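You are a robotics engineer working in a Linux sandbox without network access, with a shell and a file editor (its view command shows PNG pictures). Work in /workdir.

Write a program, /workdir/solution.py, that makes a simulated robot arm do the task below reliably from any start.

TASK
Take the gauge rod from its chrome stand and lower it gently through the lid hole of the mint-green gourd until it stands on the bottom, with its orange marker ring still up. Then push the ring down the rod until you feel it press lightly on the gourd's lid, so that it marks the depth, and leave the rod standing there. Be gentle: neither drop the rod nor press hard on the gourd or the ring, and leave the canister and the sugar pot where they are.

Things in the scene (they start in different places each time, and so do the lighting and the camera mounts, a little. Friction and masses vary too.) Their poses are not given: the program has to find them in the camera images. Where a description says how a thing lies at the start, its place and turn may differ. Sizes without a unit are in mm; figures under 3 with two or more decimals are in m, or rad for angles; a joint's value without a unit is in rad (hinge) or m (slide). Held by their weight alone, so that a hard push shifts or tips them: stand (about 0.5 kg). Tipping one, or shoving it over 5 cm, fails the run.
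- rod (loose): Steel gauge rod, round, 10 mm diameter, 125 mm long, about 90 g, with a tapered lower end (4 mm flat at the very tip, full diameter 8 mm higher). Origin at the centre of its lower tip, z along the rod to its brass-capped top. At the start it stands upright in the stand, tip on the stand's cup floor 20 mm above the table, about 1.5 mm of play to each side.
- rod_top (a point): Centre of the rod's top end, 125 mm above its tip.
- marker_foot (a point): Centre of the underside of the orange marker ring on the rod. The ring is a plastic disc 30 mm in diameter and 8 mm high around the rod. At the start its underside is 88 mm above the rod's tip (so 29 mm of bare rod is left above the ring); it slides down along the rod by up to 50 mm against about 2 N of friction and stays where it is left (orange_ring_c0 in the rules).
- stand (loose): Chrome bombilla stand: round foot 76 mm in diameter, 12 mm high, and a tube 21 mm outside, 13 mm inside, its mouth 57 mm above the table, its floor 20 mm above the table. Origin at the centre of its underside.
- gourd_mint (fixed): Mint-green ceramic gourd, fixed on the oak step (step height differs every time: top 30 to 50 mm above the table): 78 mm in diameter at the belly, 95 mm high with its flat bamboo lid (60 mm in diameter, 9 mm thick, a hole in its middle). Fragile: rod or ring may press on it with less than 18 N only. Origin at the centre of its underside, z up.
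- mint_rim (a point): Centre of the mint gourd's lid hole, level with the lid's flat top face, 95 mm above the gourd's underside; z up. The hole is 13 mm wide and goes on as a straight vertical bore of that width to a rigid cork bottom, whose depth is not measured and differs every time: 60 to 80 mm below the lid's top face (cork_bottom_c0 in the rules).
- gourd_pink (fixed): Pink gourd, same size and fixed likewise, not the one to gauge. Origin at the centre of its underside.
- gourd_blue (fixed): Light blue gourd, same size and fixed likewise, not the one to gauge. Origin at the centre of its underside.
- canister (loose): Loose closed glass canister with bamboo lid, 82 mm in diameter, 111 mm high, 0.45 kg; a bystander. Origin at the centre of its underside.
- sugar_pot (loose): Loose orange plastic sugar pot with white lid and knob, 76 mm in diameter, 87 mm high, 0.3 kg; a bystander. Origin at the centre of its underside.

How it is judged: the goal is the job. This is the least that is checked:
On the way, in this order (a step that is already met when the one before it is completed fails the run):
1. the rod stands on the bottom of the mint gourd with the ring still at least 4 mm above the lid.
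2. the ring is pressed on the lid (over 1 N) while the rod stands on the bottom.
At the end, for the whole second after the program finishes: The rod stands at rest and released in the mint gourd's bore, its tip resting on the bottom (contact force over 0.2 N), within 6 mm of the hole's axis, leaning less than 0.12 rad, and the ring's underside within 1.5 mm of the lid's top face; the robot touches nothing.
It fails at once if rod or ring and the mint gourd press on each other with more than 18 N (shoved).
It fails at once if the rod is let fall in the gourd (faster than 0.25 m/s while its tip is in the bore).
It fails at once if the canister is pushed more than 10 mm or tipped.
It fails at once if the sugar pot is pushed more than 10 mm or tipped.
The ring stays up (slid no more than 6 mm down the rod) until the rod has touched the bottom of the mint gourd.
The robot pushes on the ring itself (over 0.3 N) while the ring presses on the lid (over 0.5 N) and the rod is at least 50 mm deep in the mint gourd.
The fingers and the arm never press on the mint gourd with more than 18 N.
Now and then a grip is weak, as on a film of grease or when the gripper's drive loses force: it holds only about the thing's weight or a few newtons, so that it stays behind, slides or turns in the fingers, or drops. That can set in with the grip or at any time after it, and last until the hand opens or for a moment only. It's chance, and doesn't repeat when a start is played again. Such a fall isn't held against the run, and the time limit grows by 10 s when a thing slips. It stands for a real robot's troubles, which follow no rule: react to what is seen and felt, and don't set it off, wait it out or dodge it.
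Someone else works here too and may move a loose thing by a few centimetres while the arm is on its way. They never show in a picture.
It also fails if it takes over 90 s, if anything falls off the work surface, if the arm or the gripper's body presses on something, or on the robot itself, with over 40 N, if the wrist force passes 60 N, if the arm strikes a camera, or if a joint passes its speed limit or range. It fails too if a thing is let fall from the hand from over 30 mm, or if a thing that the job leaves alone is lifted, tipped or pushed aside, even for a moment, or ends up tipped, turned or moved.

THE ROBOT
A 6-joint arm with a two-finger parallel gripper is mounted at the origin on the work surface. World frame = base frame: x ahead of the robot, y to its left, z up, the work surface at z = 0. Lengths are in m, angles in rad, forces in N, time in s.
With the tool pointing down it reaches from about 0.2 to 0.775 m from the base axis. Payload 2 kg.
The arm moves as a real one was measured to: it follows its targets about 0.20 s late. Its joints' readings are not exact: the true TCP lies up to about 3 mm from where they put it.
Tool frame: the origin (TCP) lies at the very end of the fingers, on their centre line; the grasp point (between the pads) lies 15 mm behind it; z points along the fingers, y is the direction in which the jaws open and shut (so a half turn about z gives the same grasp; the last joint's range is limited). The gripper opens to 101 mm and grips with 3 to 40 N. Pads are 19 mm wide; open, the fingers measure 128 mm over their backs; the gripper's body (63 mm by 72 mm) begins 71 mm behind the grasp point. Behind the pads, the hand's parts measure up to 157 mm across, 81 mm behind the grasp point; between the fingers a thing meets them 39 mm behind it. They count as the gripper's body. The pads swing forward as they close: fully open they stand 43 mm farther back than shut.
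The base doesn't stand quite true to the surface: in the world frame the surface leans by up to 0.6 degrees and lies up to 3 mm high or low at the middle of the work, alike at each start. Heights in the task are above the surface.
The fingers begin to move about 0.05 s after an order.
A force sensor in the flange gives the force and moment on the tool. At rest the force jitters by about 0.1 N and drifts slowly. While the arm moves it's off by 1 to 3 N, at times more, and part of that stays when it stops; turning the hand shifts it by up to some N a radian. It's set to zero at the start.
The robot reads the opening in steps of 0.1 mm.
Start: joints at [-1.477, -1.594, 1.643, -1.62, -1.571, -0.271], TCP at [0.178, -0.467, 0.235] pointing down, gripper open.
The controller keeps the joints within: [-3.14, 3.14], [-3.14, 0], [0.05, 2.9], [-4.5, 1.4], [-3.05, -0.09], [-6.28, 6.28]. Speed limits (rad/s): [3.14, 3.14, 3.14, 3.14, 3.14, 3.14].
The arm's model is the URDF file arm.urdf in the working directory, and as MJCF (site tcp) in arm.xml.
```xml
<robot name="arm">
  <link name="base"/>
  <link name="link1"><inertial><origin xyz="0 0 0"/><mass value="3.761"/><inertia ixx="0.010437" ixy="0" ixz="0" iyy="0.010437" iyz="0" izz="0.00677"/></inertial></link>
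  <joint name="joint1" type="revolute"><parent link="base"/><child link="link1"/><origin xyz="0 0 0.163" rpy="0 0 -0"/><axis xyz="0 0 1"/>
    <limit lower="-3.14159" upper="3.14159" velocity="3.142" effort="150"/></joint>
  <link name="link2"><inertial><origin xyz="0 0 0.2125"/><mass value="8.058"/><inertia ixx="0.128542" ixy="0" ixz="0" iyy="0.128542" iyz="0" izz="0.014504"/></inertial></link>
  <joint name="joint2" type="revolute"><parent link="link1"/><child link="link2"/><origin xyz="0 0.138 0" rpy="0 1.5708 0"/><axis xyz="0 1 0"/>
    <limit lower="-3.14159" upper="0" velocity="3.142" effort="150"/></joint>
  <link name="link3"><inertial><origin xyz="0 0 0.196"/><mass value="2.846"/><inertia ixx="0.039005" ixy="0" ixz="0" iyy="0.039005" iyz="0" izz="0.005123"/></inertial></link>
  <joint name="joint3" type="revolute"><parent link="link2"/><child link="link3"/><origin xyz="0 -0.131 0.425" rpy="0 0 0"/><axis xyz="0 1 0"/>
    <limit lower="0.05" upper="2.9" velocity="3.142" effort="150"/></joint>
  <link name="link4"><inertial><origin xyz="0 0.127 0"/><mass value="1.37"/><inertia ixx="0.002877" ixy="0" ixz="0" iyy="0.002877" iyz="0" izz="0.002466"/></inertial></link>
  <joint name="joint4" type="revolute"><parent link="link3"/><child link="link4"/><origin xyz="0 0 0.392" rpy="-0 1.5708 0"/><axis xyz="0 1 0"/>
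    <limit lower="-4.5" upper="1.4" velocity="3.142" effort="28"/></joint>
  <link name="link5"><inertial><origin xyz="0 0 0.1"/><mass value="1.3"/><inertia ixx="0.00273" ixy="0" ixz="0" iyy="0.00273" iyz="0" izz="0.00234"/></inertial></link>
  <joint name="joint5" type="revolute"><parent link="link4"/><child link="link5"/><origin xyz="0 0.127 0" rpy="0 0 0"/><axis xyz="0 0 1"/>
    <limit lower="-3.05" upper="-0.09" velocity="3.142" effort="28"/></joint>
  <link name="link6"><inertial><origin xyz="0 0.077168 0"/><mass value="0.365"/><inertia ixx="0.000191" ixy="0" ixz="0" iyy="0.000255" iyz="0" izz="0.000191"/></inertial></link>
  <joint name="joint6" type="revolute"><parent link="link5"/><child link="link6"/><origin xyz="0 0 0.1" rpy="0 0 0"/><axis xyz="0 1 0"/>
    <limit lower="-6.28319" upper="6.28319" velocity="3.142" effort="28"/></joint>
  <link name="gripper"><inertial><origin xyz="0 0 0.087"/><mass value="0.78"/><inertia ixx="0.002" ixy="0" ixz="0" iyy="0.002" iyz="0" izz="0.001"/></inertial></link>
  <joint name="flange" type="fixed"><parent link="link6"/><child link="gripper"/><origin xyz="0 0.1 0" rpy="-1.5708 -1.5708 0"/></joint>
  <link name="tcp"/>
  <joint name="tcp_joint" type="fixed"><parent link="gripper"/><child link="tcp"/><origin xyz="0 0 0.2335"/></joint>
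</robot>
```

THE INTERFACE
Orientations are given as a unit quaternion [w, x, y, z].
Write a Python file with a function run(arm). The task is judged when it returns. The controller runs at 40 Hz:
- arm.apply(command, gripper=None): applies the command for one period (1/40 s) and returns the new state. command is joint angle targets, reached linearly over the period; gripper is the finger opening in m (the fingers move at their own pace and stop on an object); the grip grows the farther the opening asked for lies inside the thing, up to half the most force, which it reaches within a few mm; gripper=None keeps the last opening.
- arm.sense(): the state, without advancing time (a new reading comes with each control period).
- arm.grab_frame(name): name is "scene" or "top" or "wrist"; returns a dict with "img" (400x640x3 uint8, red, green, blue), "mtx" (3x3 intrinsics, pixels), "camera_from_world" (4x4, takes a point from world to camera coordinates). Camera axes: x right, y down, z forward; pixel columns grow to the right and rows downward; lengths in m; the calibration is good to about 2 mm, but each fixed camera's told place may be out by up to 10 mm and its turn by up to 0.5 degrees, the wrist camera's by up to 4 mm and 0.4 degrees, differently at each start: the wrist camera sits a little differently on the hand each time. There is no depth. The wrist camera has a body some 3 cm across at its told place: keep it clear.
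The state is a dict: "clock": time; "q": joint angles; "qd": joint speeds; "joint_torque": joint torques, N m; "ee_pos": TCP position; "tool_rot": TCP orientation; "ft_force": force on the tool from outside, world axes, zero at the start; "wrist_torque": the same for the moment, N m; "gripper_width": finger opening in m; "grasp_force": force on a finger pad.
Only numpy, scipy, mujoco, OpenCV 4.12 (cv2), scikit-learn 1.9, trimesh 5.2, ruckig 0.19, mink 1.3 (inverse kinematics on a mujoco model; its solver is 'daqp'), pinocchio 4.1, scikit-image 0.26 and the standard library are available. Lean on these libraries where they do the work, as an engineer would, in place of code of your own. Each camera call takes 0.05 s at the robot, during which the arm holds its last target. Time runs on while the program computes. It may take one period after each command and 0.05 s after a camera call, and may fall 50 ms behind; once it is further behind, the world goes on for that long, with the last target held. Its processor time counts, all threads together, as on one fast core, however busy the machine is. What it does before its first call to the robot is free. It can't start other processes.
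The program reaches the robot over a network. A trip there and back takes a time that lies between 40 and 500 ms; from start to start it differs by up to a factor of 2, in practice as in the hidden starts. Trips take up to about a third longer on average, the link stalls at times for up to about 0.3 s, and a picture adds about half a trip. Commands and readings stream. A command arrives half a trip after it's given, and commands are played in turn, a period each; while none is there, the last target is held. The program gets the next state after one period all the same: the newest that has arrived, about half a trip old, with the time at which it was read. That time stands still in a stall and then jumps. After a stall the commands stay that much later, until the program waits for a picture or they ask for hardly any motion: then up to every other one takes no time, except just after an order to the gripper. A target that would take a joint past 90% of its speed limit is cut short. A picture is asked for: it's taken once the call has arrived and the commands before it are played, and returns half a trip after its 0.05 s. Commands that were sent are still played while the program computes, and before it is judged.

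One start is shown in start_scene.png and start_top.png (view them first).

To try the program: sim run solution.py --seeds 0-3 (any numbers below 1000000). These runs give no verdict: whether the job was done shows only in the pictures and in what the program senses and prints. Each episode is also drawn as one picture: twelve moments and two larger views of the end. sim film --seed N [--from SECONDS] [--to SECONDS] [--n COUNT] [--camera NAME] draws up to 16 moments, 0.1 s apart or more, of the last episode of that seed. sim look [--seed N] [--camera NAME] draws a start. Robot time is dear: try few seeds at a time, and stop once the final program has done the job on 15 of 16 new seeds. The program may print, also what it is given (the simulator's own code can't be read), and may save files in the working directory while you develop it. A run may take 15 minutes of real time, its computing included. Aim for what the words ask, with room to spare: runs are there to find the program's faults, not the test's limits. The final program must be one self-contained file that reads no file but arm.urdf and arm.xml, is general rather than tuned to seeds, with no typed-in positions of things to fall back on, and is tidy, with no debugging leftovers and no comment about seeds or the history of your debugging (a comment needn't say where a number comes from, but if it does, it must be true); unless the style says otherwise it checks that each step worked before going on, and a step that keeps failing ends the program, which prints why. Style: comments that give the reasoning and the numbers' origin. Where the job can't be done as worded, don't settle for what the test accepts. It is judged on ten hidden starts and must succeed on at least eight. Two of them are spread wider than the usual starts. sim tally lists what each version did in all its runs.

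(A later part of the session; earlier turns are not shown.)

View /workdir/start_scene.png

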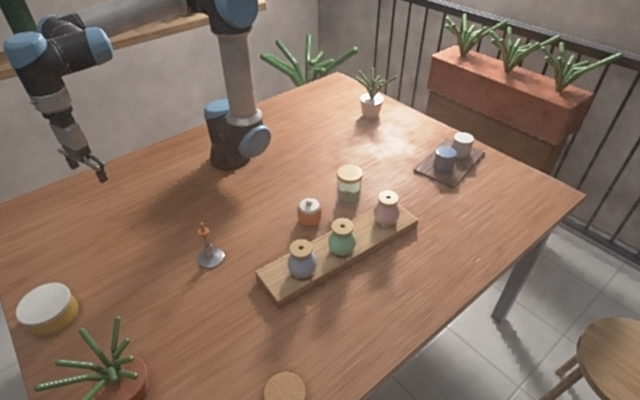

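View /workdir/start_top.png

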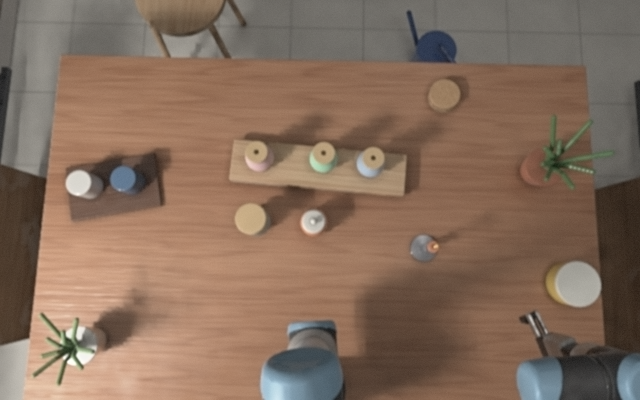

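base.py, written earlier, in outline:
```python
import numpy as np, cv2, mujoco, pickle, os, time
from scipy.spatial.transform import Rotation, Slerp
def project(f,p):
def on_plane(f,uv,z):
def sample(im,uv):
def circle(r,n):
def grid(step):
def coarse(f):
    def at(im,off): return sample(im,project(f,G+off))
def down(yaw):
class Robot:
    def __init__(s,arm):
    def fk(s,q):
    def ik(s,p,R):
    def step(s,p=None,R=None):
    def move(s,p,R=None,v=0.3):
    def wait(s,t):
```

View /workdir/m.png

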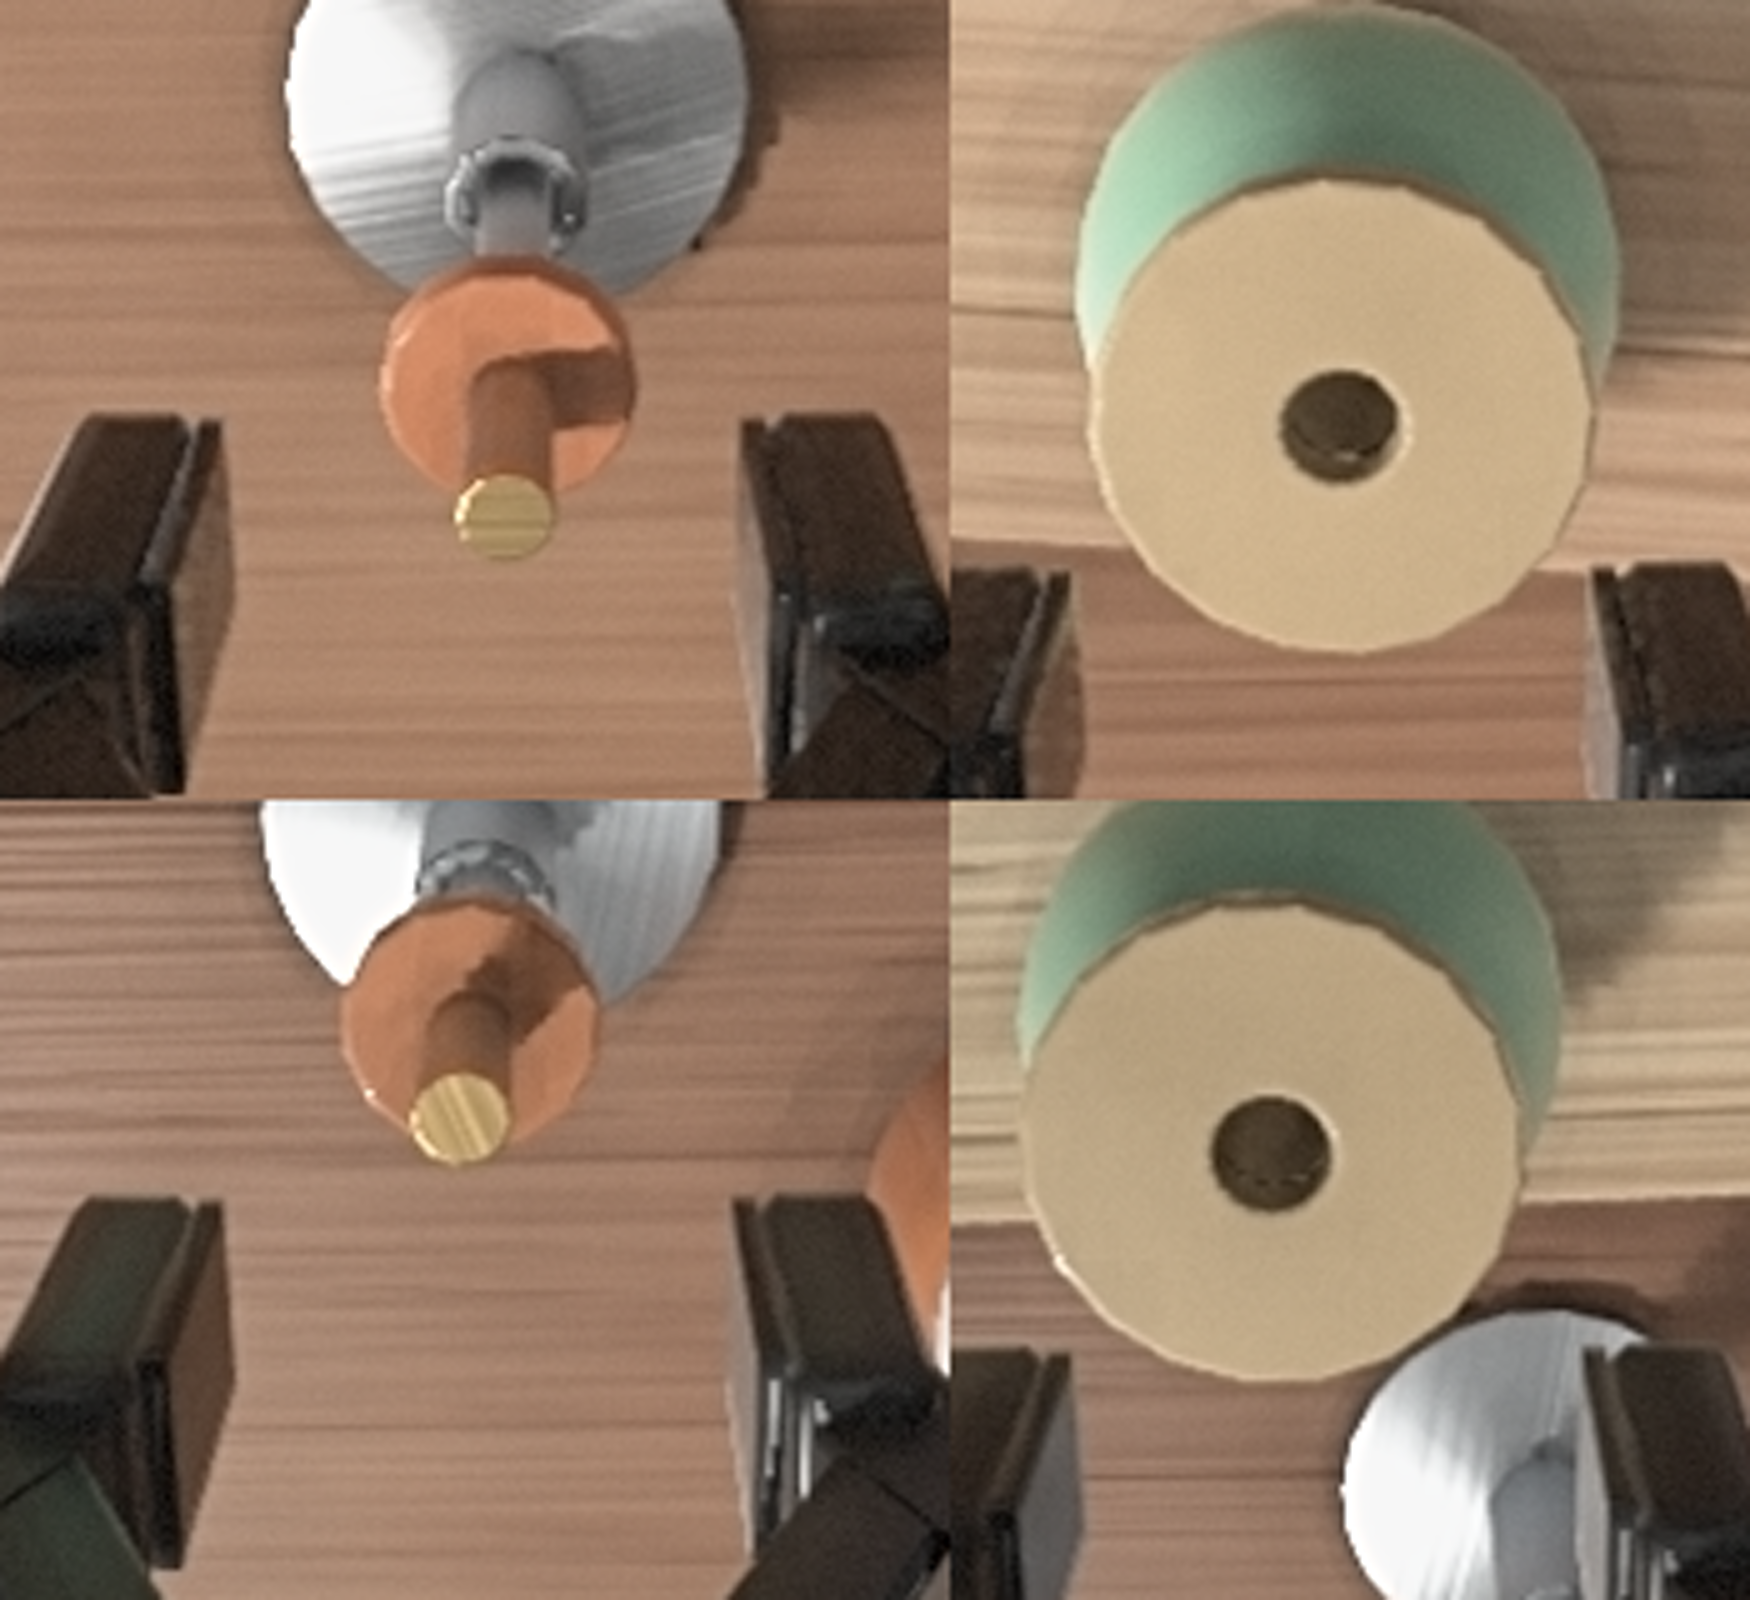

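```bash
cd /workdir; cat > vis.py <<'E'
from base import *
from scipy.optimize import least_squares
RES=0.0005
def plan(f,c,half):
    a=np.arange(-round(half/RES),round(half/RES)+1)*RES
    P=np.stack(np.meshgrid(a,a,[0.],indexing='ij'),-1)[:,:,0]+c
    return P,sample(f['img'].astype(np.float32),project(f,P))
def feat(im):
    im=cv2.GaussianBlur(im,(0,0),1.0); l=np.log(im+10); r,g,b=np.moveaxis(l,-1,0)
    return np.stack([g,3*(r-g),2*(g-b)],-1)
def circle_score(im,r,n=24):
    F=feat(im); gx,gy=np.gradient(F,axis=(0,1)); k=int(r/RES)+2
    J=[np.pad((a*b).sum(-1),k) for a,b in((gx,gx),(gx,gy),(gy,gy))]; N=len(im); S=np.zeros((N,N),np.float32)
    for c,s,_ in circle(1,n):
        i,j=k+round(c*r/RES),k+round(s*r/RES); xx,xy,yy=[a[i:i+N,j:j+N] for a in J]
        rad=np.sqrt(np.maximum(c*c*xx+2*c*s*xy+s*s*yy,0)); tan=np.sqrt(np.maximum(s*s*xx-2*c*s*xy+c*c*yy,0))
        S+=np.clip((rad-tan)/0.06,0,1)
    return S/n
def refine(f,c,r,band=0.0015,n=48):
    c=np.array(c,float); D=circle(1,n); im=f['img'].astype(np.float32)
    for b in (band,0.001):
        t=np.arange(-b,b+1e-9,0.0001)
        l=np.log(sample(im,project(f,c+D[:,None]*(r+t)[None,:,None]))+60); F=np.stack([l[...,1],3*(l[...,0]-l[...,1]),2*(l[...,1]-l[...,2])],-1)
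        g=np.linalg.norm(np.gradient(cv2.GaussianBlur(F,(0,0),2.5,sigmaY=0.01),axis=1),axis=2)
        k=g.argmax(1); ok=(k>0)&(k<len(t)-1)
        E=(c+D*(r+t[k])[:,None])[ok,:2]
        s=least_squares(lambda x:(np.linalg.norm(E-x[:2],axis=1)-x[2])*1e3,[c[0],c[1],r],loss='cauchy',f_scale=0.2,x_scale=1e-3)
        c[:2]=s.x[:2]; r=s.x[2]
    return c,r,(np.abs(s.fun)<0.35).sum()/n
def find_cap(f,c,half=0.05):
    P,im=plan(f,c,half); _,im2=plan(f,c-[0,0,0.029],half)
    S=circle_score(im,0.005); S2=cv2.dilate(circle_score(im2,0.0147),np.ones((7,7)))
    r,g,b=np.moveaxis(cv2.blur(im,(11,11))+1,-1,0)
    yellow=np.clip(((g-b)/np.maximum(r-b,5)-0.45)/0.2,0,1)
    T=S*S2*(0.3+0.7*yellow); i=np.unravel_index(T.argmax(),T.shape)
    return refine(f,P[i],0.005)+(T[i],S[i],S2[i],yellow[i])
def find_hole(f,c,half=0.04):
    P,im=plan(f,c,half); S=circle_score(im,0.0065)
    g=im[...,1]; dark=1-cv2.blur(g,(15,15))/cv2.blur(g,(61,61))
    T=S*dark.clip(0,0.4)/0.4;i=np.unravel_index(T.argmax(),T.shape)
    return refine(f,P[i],0.0065)+(T[i],)
E
cat > t1.py <<'E'
from vis import *
import glob
np.set_printoptions(precision=4,suppress=True,linewidth=150)
for fn in sorted(glob.glob('data/p2_*')):
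  a,b,P,L=pickle.load(open(fn,'rb')); obs=[]
  for f in P[1:]:
    t=time.time()
    o=find_hole(f,b+[0,0,.135]) if f['tag']=='lid' else find_cap(f,a+[0,0,.145])
    print(f['tag'],o[0],np.array(o[1:]),round(time.time()-t,3), refine(f,o[0],0.03*o[1]/.0065,0.003) if f['tag']=='lid' else '')
    obs.append((f,project(f,o[0]),int(f['tag']!='lid')))
  def res(x,pri=1):
    D=np.eye(4);D[:3,:3]=Rotation.from_rotvec(x[3:6]).as_matrix();D[:3,3]=x[:3]
    return np.concatenate([project(dict(f,camera_from_world=D@f['camera_from_world']),x[6+3*k:9+3*k])-uv for f,uv,k in obs]+[x[:3]/0.0025*.2,x[3:6]/0.004*.2])
  s=least_squares(res,np.r_[np.zeros(6),b+[0,0,.135],a+[0,0,.145]]);print(s.x,s.fun.round(2))
E
python t1.py
```

```text
lid [0.6676 0.112  0.135 ] [0.0068 0.9792 1.    ] 0.029 (array([0.6677, 0.1124, 0.135 ]), np.float64(0.028606188880496534), np.float64(0.875))
lid [0.667  0.1095 0.135 ] [0.0068 1.     1.    ] 0.02 (array([0.667 , 0.1096, 0.135 ]), np.float64(0.028623274457787833), np.float64(0.8125))
lid [0.6681 0.1107 0.135 ] [0.0067 1.     1.    ] 0.021 (array([0.6683, 0.1111, 0.135 ]), np.float64(0.028818733126918575), np.float64(0.8125))
lid [0.6691 0.1101 0.135 ] [0.0067 0.9167 1.    ] 0.021 (array([0.6691, 0.1103, 0.135 ]), np.float64(0.02865467954294417), np.float64(0.8333333333333334))
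lid [0.669  0.1111 0.135 ] [0.0068 0.9375 0.9838] 0.021 (array([0.6691, 0.1121, 0.135 ]), np.float64(0.028970543418430424), np.float64(0.7708333333333334))
lid [0.6671 0.1105 0.135 ] [0.0068 1.     1.    ] 0.021 (array([0.6672, 0.1106, 0.135 ]), np.float64(0.028613175574667003), np.float64(0.8541666666666666))
ring [0.4113 0.2286 0.145 ] [0.0049 0.9167 0.64   0.9379 0.8078 0.7781] 0.047 
ring [0.413  0.2273 0.145 ] [0.0049 0.9167 0.766  0.997  0.8746 0.8265] 0.046 
ring [0.4123 0.23   0.145 ] [0.005  1.     0.8887 1.     0.8887 1.    ] 0.045 
ring [0.4116 0.2282 0.145 ] [0.0052 0.9375 0.7159 0.9674 0.8435 0.8248] 0.047 
ring [0.411 0.228 0.145] [0.005  0.8958 0.6191 0.9069 0.788  0.8089] 0.05 
ring [0.4149 0.225  0.145 ] [0.005  0.8958 0.6428 1.     0.7345 0.8216] 0.047 
ring [0.4133 0.2327 0.145 ] [0.005  1.     0.6825 1.     0.6825 1.    ] 0.045 
[ 0.0023  0.001   0.0004 -0.003  -0.0056 -0.0081  0.6684  0.1112  0.1286  0.4155  0.2291  0.1503] [ 0.11  0.02  0.04  0.12  0.14 -0.22  0.05  0.11 -0.15 -0.15 -0.2   0.08  0.11  0.04  0.03  0.07  0.16  0.   -0.12 -0.38 -0.07  0.33 -0.02 -0.05
 -0.04  0.01  0.18  0.08  0.03 -0.15 -0.28 -0.41]
lid [0.6003 0.13   0.135 ] [0.0066 0.8125 1.    ] 0.02 (array([0.6003, 0.1305, 0.135 ]), np.float64(0.028517376027919084), np.float64(0.8541666666666666))
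lid [0.5997 0.1272 0.135 ] [0.0068 1.     1.    ] 0.019 (array([0.5997, 0.1272, 0.135 ]), np.float64(0.028580862984376374), np.float64(0.7916666666666666))
lid [0.6013 0.1283 0.135 ] [0.0067 1.     1.    ] 0.02 (array([0.6013, 0.1286, 0.135 ]), np.float64(0.028673097722928396), np.float64(0.8541666666666666))
lid [0.6021 0.1279 0.135 ] [0.0067 1.     1.    ] 0.019 (array([0.602 , 0.1281, 0.135 ]), np.float64(0.028457570794628424), np.float64(0.8541666666666666))
lid [0.6012 0.1303 0.135 ] [0.0068 1.     1.    ] 0.02 (array([0.6011, 0.131 , 0.135 ]), np.float64(0.028747685371239628), np.float64(0.75))
lid [0.5993 0.1272 0.135 ] [0.0067 1.     1.    ] 0.02 (array([0.5987, 0.1278, 0.135 ]), np.float64(0.029100373745291466), np.float64(0.6875))
ring [0.4934 0.0873 0.145 ] [0.0049 0.8958 0.7629 1.     0.8737 0.8188] 0.048 
ring [0.4943 0.0875 0.145 ] [0.0049 1.     0.8021 1.     0.9007 0.8435] 0.046 
ring [0.4934 0.088  0.145 ] [0.0049 0.9792 0.8578 0.9994 0.9573 0.8523] 0.047 
ring [0.4936 0.0869 0.145 ] [0.0048 0.9375 0.8194 1.     0.9241 0.838 ] 0.045 
ring [0.4934 0.0873 0.145 ] [0.0049 0.9792 0.7141 0.9964 0.7978 0.8549] 0.046 
ring [0.4953 0.0863 0.145 ] [0.0049 0.875  0.6931 0.9978 0.7906 0.8265] 0.046 
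ring [0.4937 0.0891 0.145 ] [0.005  0.9583 0.6905 1.     0.7794 0.8371] 0.046 
[ 0.0011  0.0006  0.0002 -0.0012 -0.001  -0.0085  0.6005  0.1292  0.1275  0.4949  0.0879  0.1462] [-0.05 -0.16  0.19  0.14  0.02 -0.08 -0.01 -0.01 -0.15  0.08 -0.15  0.14  0.08 -0.07  0.47  0.18  0.17 -0.04 -0.72  0.01  0.42 -0.06 -0.16 -0.25
 -0.13  0.12  0.08  0.05  0.02 -0.06 -0.05 -0.43]
```

```bash
cd /workdir; cat > p3.py <<'E'
def settle(r):
    for i in range(80):
        r.step()
        if np.linalg.norm(r.state['ee_pos']-r.p)<0.0003 and i>4: break
def force(r,n=8):
    F=[]
    for i in range(n): r.step(); F.append(r.state['ft_force'])
    return np.mean(F,0)
def run(arm):
    np.set_printoptions(precision=4,suppress=True,linewidth=150)
    r=Robot(arm); r.look(tag='open');a,b,sc=coarse(r.look('top')); print(a,b,sc)
    r.w=0.035; obs=[]
    for off,yaw in [((-0.02,0,0.2),-1.2),((-0.02,0,0.2),1.0),((-0.07,0,0.2),0)]:
        r.move(b+off,down(yaw),0.5); settle(r); f=r.look(tag='lid'); obs.append((f,project(f,find_hole(f,b+[0,0,.135])[0]),0))
    for off,yaw in [((-0.07,0.0,0.18),0),((0,0,0.17),0)]:
        r.move(a+off,down(yaw),0.5); settle(r); f=r.look(tag='ring'); o=find_cap(f,a+[0,0,.145])[0]; a[:2]=o[:2]; obs.append((f,project(f,o),1))
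    def res(x):
        D=np.eye(4);D[:3,:3]=Rotation.from_rotvec(x[3:6]).as_matrix();D[:3,3]=x[:3]
        return np.concatenate([project(dict(f,camera_from_world=D@f['camera_from_world']),x[6+3*k:9+3*k])-uv for f,uv,k in obs]+[x[:3]/0.0025*.2,x[3:6]/0.004*.2])
    s=least_squares(res,np.r_[np.zeros(6),b+[0,0,.135],a+[0,0,.145]]);print(s.x,s.fun.round(2))
    H,C=s.x[6:9],s.x[9:]
    Z=np.array([0,0,1.])
    r.move(C+0.01*Z); r.move(C-0.022*Z,v=0.1); settle(r); r.look(tag='pre'); F0=force(r)
    for w in [0.014,0.011,0.010,0.0095,0.009,0.008,0.006,0.003,0.0,0.009]:
        r.w=w; r.wait(0.6); print(w,r.state['gripper_width'],r.state['grasp_force'],force(r,4)-F0)
    r.w=0.0;r.wait(0.4);r.look(tag='held0')
    p=r.p.copy()
    for dz in [0.0002,0.0004,0.0006,0.0008,0.001,0.0]:
        r.step(p-dz*Z); r.wait(0.7); F=force(r,4)-F0; print('push',dz,(r.state['ee_pos']-p)*1e3,F)
        if F[2]>15: break
    r.move(p+0.02*Z,v=0.05); settle(r); print('w',force(r)-F0)
    r.move(np.r_[p[:2],0.28],v=0.2); settle(r); r.look(tag='held1')
    r.move(np.r_[H[:2],0.28]); r.move(H+(0.103+0.02)*Z); settle(r); r.look(tag='held2')
    r.move(H+(0.103+0.004)*Z); settle(r); r.look(tag='held3'); F0=force(r); print('t insert',r.state['clock'])
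    def guarded(z,v,lim):
        while r.p[2]>z:
            r.step(r.p-v*DT*Z)
            if np.mean([l[9] for l in r.log[-3:]])-F0[2]>lim: return True
    if not guarded(H[2]+0.103-0.012,0.004,4):
        guarded(H[2]+0.103-0.055,0.015,4); settle(r); print(force(r)-F0); r.look(tag='in')
        guarded(H[2]+0.103-0.085,0.002,2.5); settle(r); print('bottom',H[2]+0.103-r.p[2],force(r)-F0,r.state['clock']);r.look(tag='bottom')
        r.w=0.014; r.wait(0.8); F0=force(r);r.look(tag='rel')
        guarded(H[2]+0.002,0.002,5); settle(r); print('ring',r.p[2]-H[2],force(r)-F0,r.state['clock']); r.look(tag='pushed')
        r.move(r.p+0.003*Z); r.w=0.035; r.wait(0.5); r.move(r.p+0.08*Z); settle(r); r.look(tag='end')
    pickle.dump((s.x,r.pics,np.array(r.log)),open('data/p3_%d.pkl'%(a[1]*1000),'wb'))
E
(cat base.py; tail -n +2 vis.py; cat p3.py) > probe.py; sim run probe.py --seeds 1; ls data; python -c "import matplotlib"
```

```text
seed 1: ran (81.21 s, 0.17 s of it while the program computed)
  peaks (forces smoothed over 0.04 s; joint_speed as a share of its limit): {'wrist_N': 13.26, 'joint_speed': 0.47}
  printed:
    [ 0.48 -0.26  0.  ] [0.61  0.045 0.   ] (np.float32(1.3), np.float32(0.7624959), np.float32(0.9995129), np.float32(0.1302531))
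    [-0.0028  0.001   0.0004 -0.0007  0.0005 -0.0055  0.6204  0.034   0.1301  0.4886 -0.2664  0.1462] [-0.03  0.04 -0.05 -0.03  0.09 -0.01  0.04  0.   -0.05 -0.   -0.22  0.08  0.03 -0.03  0.03 -0.27]
    0.014 0.014036 0.0 [-0.0512 -0.2117  0.0817]
    0.011 0.011011 0.024214985605794936 [-0.1824 -0.2542  0.0101]
    0.01 0.010164 1.6467309993004164 [-0.0829 -0.3855  0.3566]
    0.0095 0.009801 4.200849559661037 [ 0.065  -0.7243  0.2966]
    0.009 0.009438 7.312801528103137 [-0.1155 -0.9588  0.6144]
    0.008 0.008954 14.388507140486473 [ 0.0801 -1.0764  1.1205]
    0.006 0.008712 18.25683741071316 [-0.0025 -1.4565  1.1931]
    0.003 0.008712 18.257160547063904 [ 0.1071 -1.4936  1.4919]
    0.0 0.008712 18.257322360700527 [ 0.191  -1.3016  1.4533]
    0.009 0.009317 9.079548169574991 [ 0.1722 -1.1621  0.5624]
    push 0.0002 [ 0.1164 -0.3236  0.1344] [ 0.2563 -1.2392  2.5471]
    push 0.0004 [ 0.1803 -0.3571  0.0319] [ 0.0695 -1.0694  3.6619]
    push 0.0006 [ 0.236  -0.394  -0.0652] [ 0.1416 -0.976   5.0543]
    push 0.0008 [ 0.2906 -0.4441 -0.1437] [-0.0136 -1.08    6.2561]
    push 0.001 [ 0.343  -0.4901 -0.2343] [ 0.0349 -0.9832  7.4787]
    push 0.0 [ 0.07   -0.2919  0.1825] [ 0.0639 -1.3081  1.4072]
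    w [-0.2239 -0.4583 -1.5489]
    t insert 40.0917
    [ 0.2288 -0.4564  0.2575]
    bottom 0.06267499999999585 [-0.1    -0.1895  6.3363] 54.275
    ring 0.004375000000008122 [-1.9834 -1.0217 13.5845] 76.525
seed 1 drawn, picture: /workdir/pics/film_4_1.png
1 run
p2_230.pkl
p2_85.pkl
p3_-263.pkl
probe.pkl
Traceback (most recent call last):
  File "<string>", line 1, in <module>
    import matplotlib
ModuleNotFoundError: No module named 'matplotlib'
```

```bash
cd /workdir; cat > plot.py <<'E'
import cv2,numpy as np
def plot(L,t0,t1,fn='p.png'):
    L=L[(L[:,0]>=t0)&(L[:,0]<=t1)]; W=1600;rows=[]
    for name,cols in [('z mm',np.c_[L[:,3],L[:,6]]*1e3),('dxy mm',np.c_[L[:,1:3]-L[-1,1:3],L[:,4:6]-L[-1,1:3]]*1e3),('F',L[:,7:10]-np.r_[np.median(L[:10,7:9],0),0]),('grip',np.c_[L[:,14]*1e3,L[:,15]])]:
        H=420 if name=='F' else 220
        im=np.full((H,W,3),255,np.uint8); lo,hi=cols.min(),cols.max()+1e-6
        Y=lambda v:H-15-(v-lo)/(hi-lo)*(H-30); X=lambda t:60+(t-t0)/(t1-t0)*(W-70)
        for v in np.linspace(lo,hi,6): cv2.line(im,(60,int(Y(v))),(W,int(Y(v))),(220,)*3); cv2.putText(im,'%.1f'%v,(0,int(Y(v))),0,.45,(0,0,0))
        for t in np.arange(np.ceil(t0),t1,max(1,int((t1-t0)/20))): cv2.line(im,(int(X(t)),0),(int(X(t)),H),(220,)*3); cv2.putText(im,'%d'%t,(int(X(t)),H-2),0,.45,(0,0,0))
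        for c,col in zip(cols.T,[(0,0,255),(0,160,0),(255,0,0),(0,150,200)]): cv2.polylines(im,[np.c_[X(L[:,0]),Y(c)].astype(np.int32)],False,col)
        cv2.putText(im,name,(70,15),0,.6,(0,0,0)); rows.append(im)
    cv2.imwrite(fn,np.vstack(rows))
E
python -c "
import pickle,cv2,numpy as np
from plot import *
x,P,L=pickle.load(open('data/p3_-263.pkl','rb'));plot(L,39,78)
I=[f['img'][90:330,190:410] for f in P[7:]];print([f['tag'] for f in P[7:]])
cv2.imwrite('m.png',cv2.resize(np.vstack([np.hstack(I[:5]),np.hstack(I[5:10])])[:,:,::-1],None,fx=1.8,fy=1.8,interpolation=cv2.INTER_CUBIC))"
```

View /workdir/m.png

View /workdir/p.png

View /workdir/pics/film_4_1.png

```text
['pre', 'held0', 'held1', 'held2', 'held3', 'in', 'bottom', 'rel', 'pushed', 'end']
```

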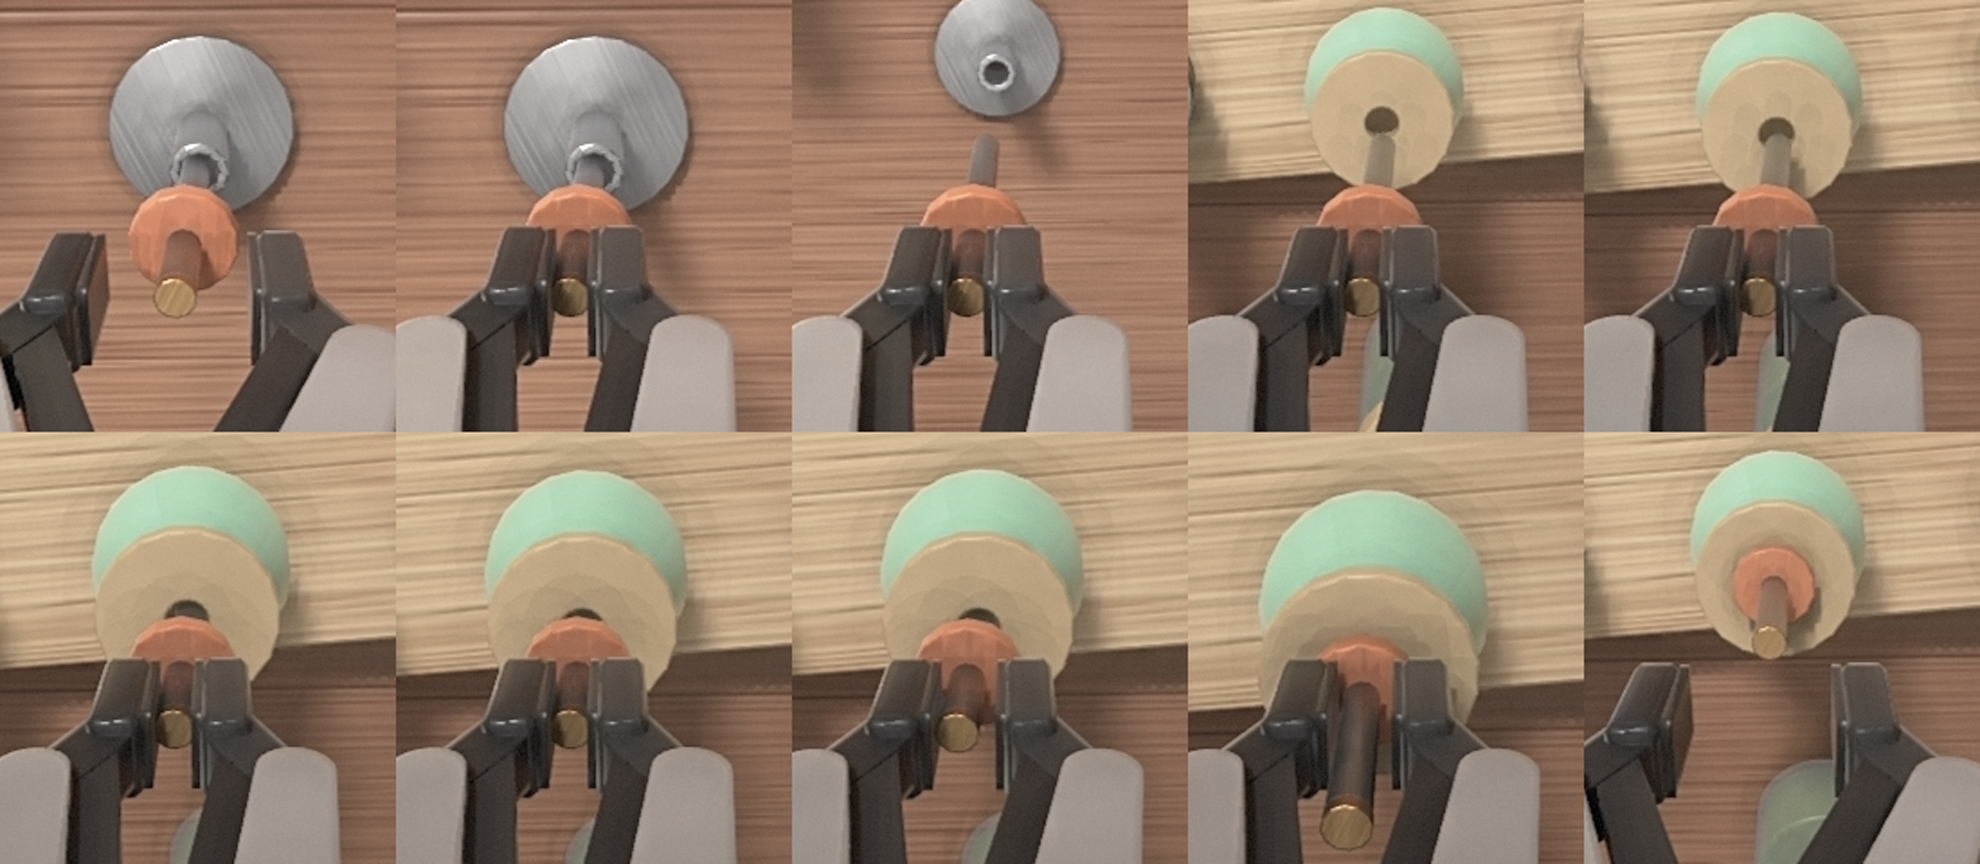

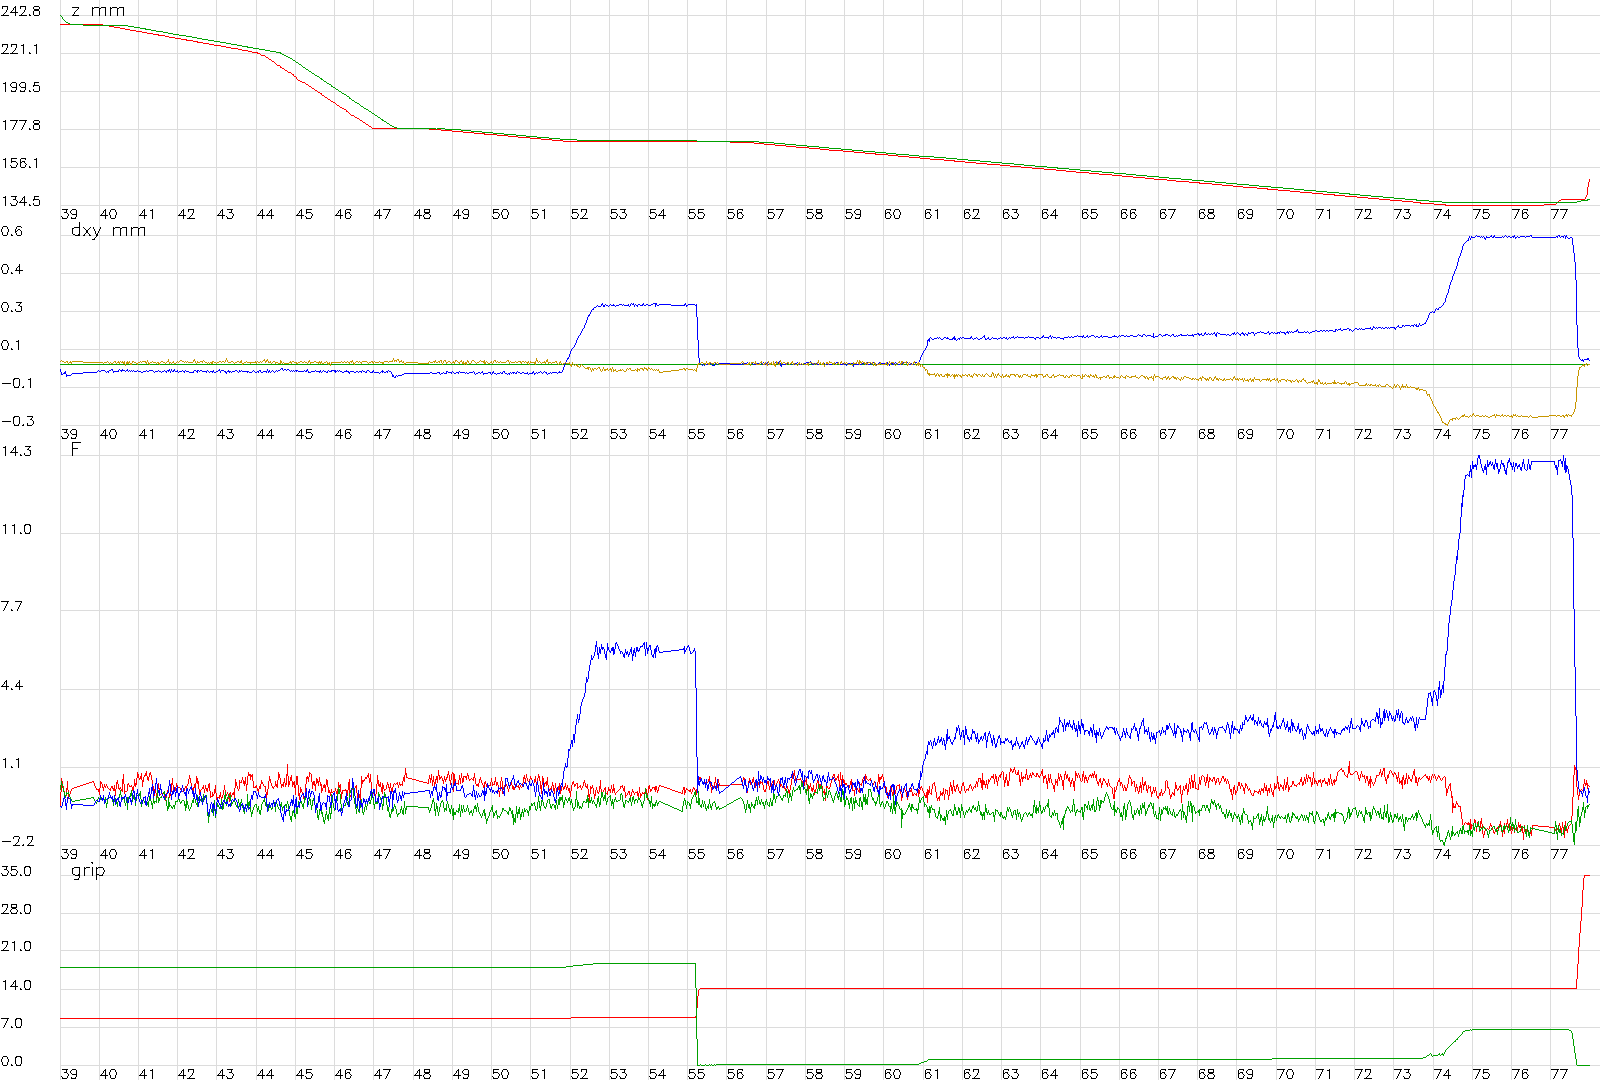

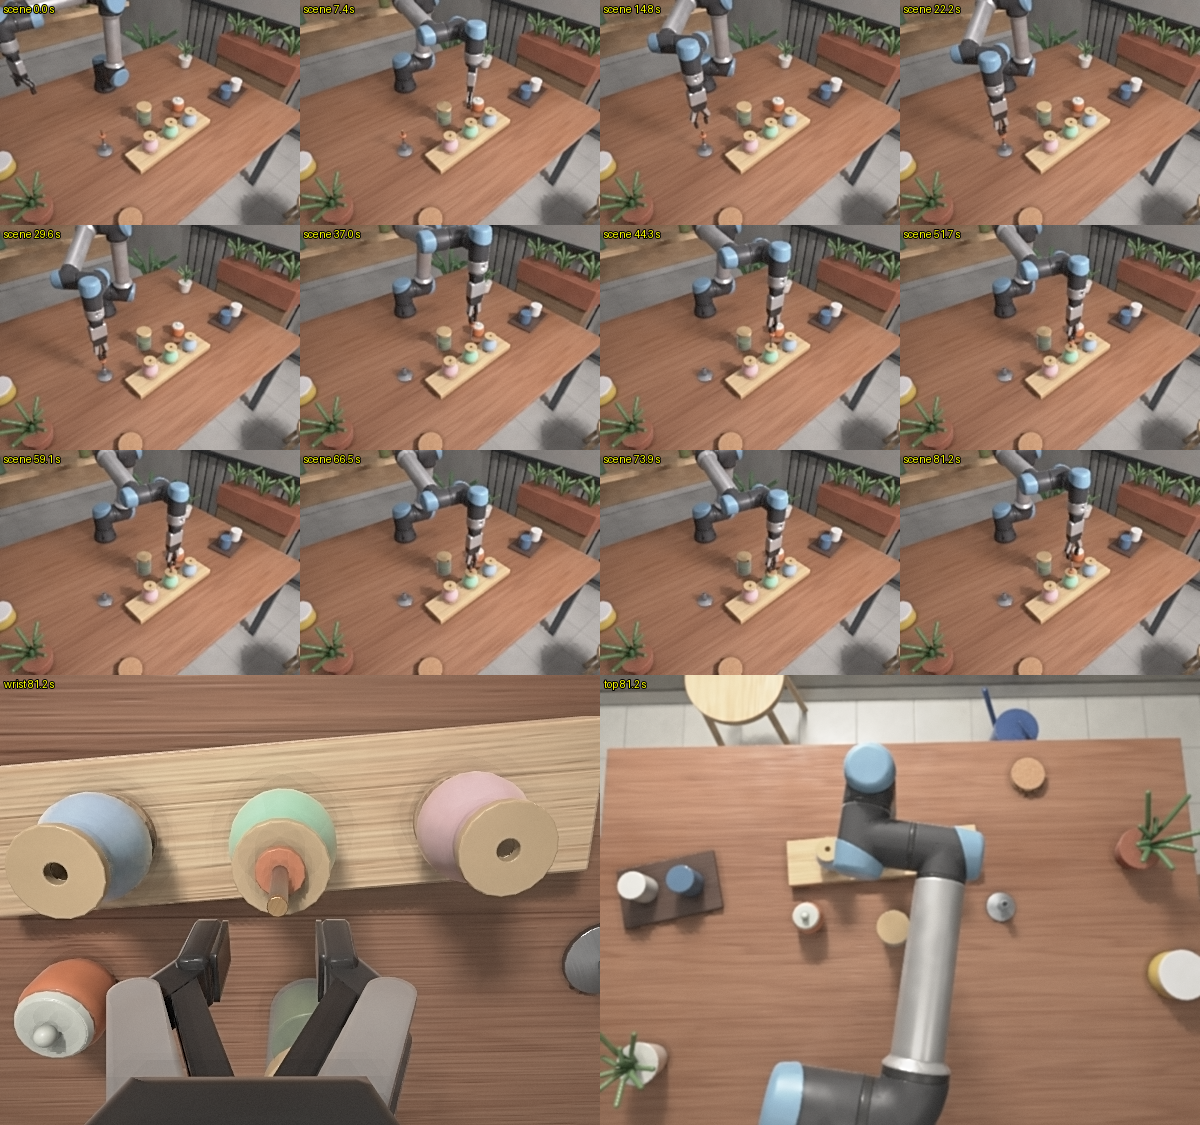

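```bash
cd /workdir; for s in $(seq 0 23); do p=$(sim look --seed $s --camera wrist | awk '{print $2}'); mv $p looks/wrist_$s.png; done
python -c "
import cv2,numpy as np
I=[np.hstack([cv2.imread(f'looks/wrist_{s}.png')[240:310,a:a+90] for a in (85,400)]) for s in range(24)]
cv2.imwrite('m.png',cv2.resize(np.vstack([np.hstack(I[i*4:i*4+4]) for i in range(6)]),None,fx=2.7,fy=2.7,interpolation=cv2.INTER_CUBIC))"
python - <<'E'
s=open('p3.py').read()
i=s.index("    for w in [0.014")
s=s[:i]+'''    r.w=0.0; r.wait(1.2); r.w=0.0094; r.wait(1); print('grip',r.state['grasp_force'],force(r)-F0,r.state['clock'])
    p=r.p.copy()
    for i in range(80): r.step(r.p-0.002*DT*Z)
    r.wait(0.8); print('clutch',r.state['grasp_force'],force(r)-F0); r.look(tag='slid')
    r.w=0.015; r.wait(1)
    while r.p[2]>C[2]-0.074 and r.state['ft_force'][2]-F0[2]<7: r.step(r.p-0.003*DT*Z)
    r.wait(1); print('deep',C[2]-r.p[2],force(r)-F0,r.state['grasp_force']); r.look(tag='deep')
    pickle.dump((s.x,r.pics,np.array(r.log)),open('data/p4.pkl','wb'))
'''
open('p4.py','w').write(s)
E
(cat base.py; tail -n +2 vis.py; cat p4.py) > probe.py; sim run probe.py --seeds 5
python -c "
import pickle,cv2,numpy as np
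from plot import *
x,P,L=pickle.load(open('data/p4.pkl','rb'));plot(L,18,L[-1,0])"
```

View /workdir/m.png

View /workdir/p.png

```text
seed 5: ran (44.51 s, 0.15 s of it while the program computed)
  peaks (forces smoothed over 0.04 s; joint_speed as a share of its limit): {'wrist_N': 11.1, 'joint_speed': 0.47}
  printed:
    [0.37 0.27 0.  ] [0.625 0.19  0.   ] (np.float32(1.3), np.float32(0.92890906), np.float32(1.0), np.float32(0.086371966))
    [ 0.0007 -0.0024 -0.001   0.002   0.0022 -0.003   0.6276  0.1965  0.136   0.3769  0.2714  0.1473] [-0.06  0.04 -0.06 -0.04  0.11  0.01 -0.01  0.    0.01 -0.    0.06 -0.19 -0.08  0.1   0.11 -0.15]
    grip 4.495383091270924 [-0.097  -0.0329  0.4528] 20.7167
    clutch 5.120685417205095 [ 0.0332  0.2158 11.5278]
    deep 0.07400000000000315 [-1.2077 -1.2427  2.8173] 0.9422269985225284
seed 5 drawn, picture: /workdir/pics/film_5_5.png
1 run
```

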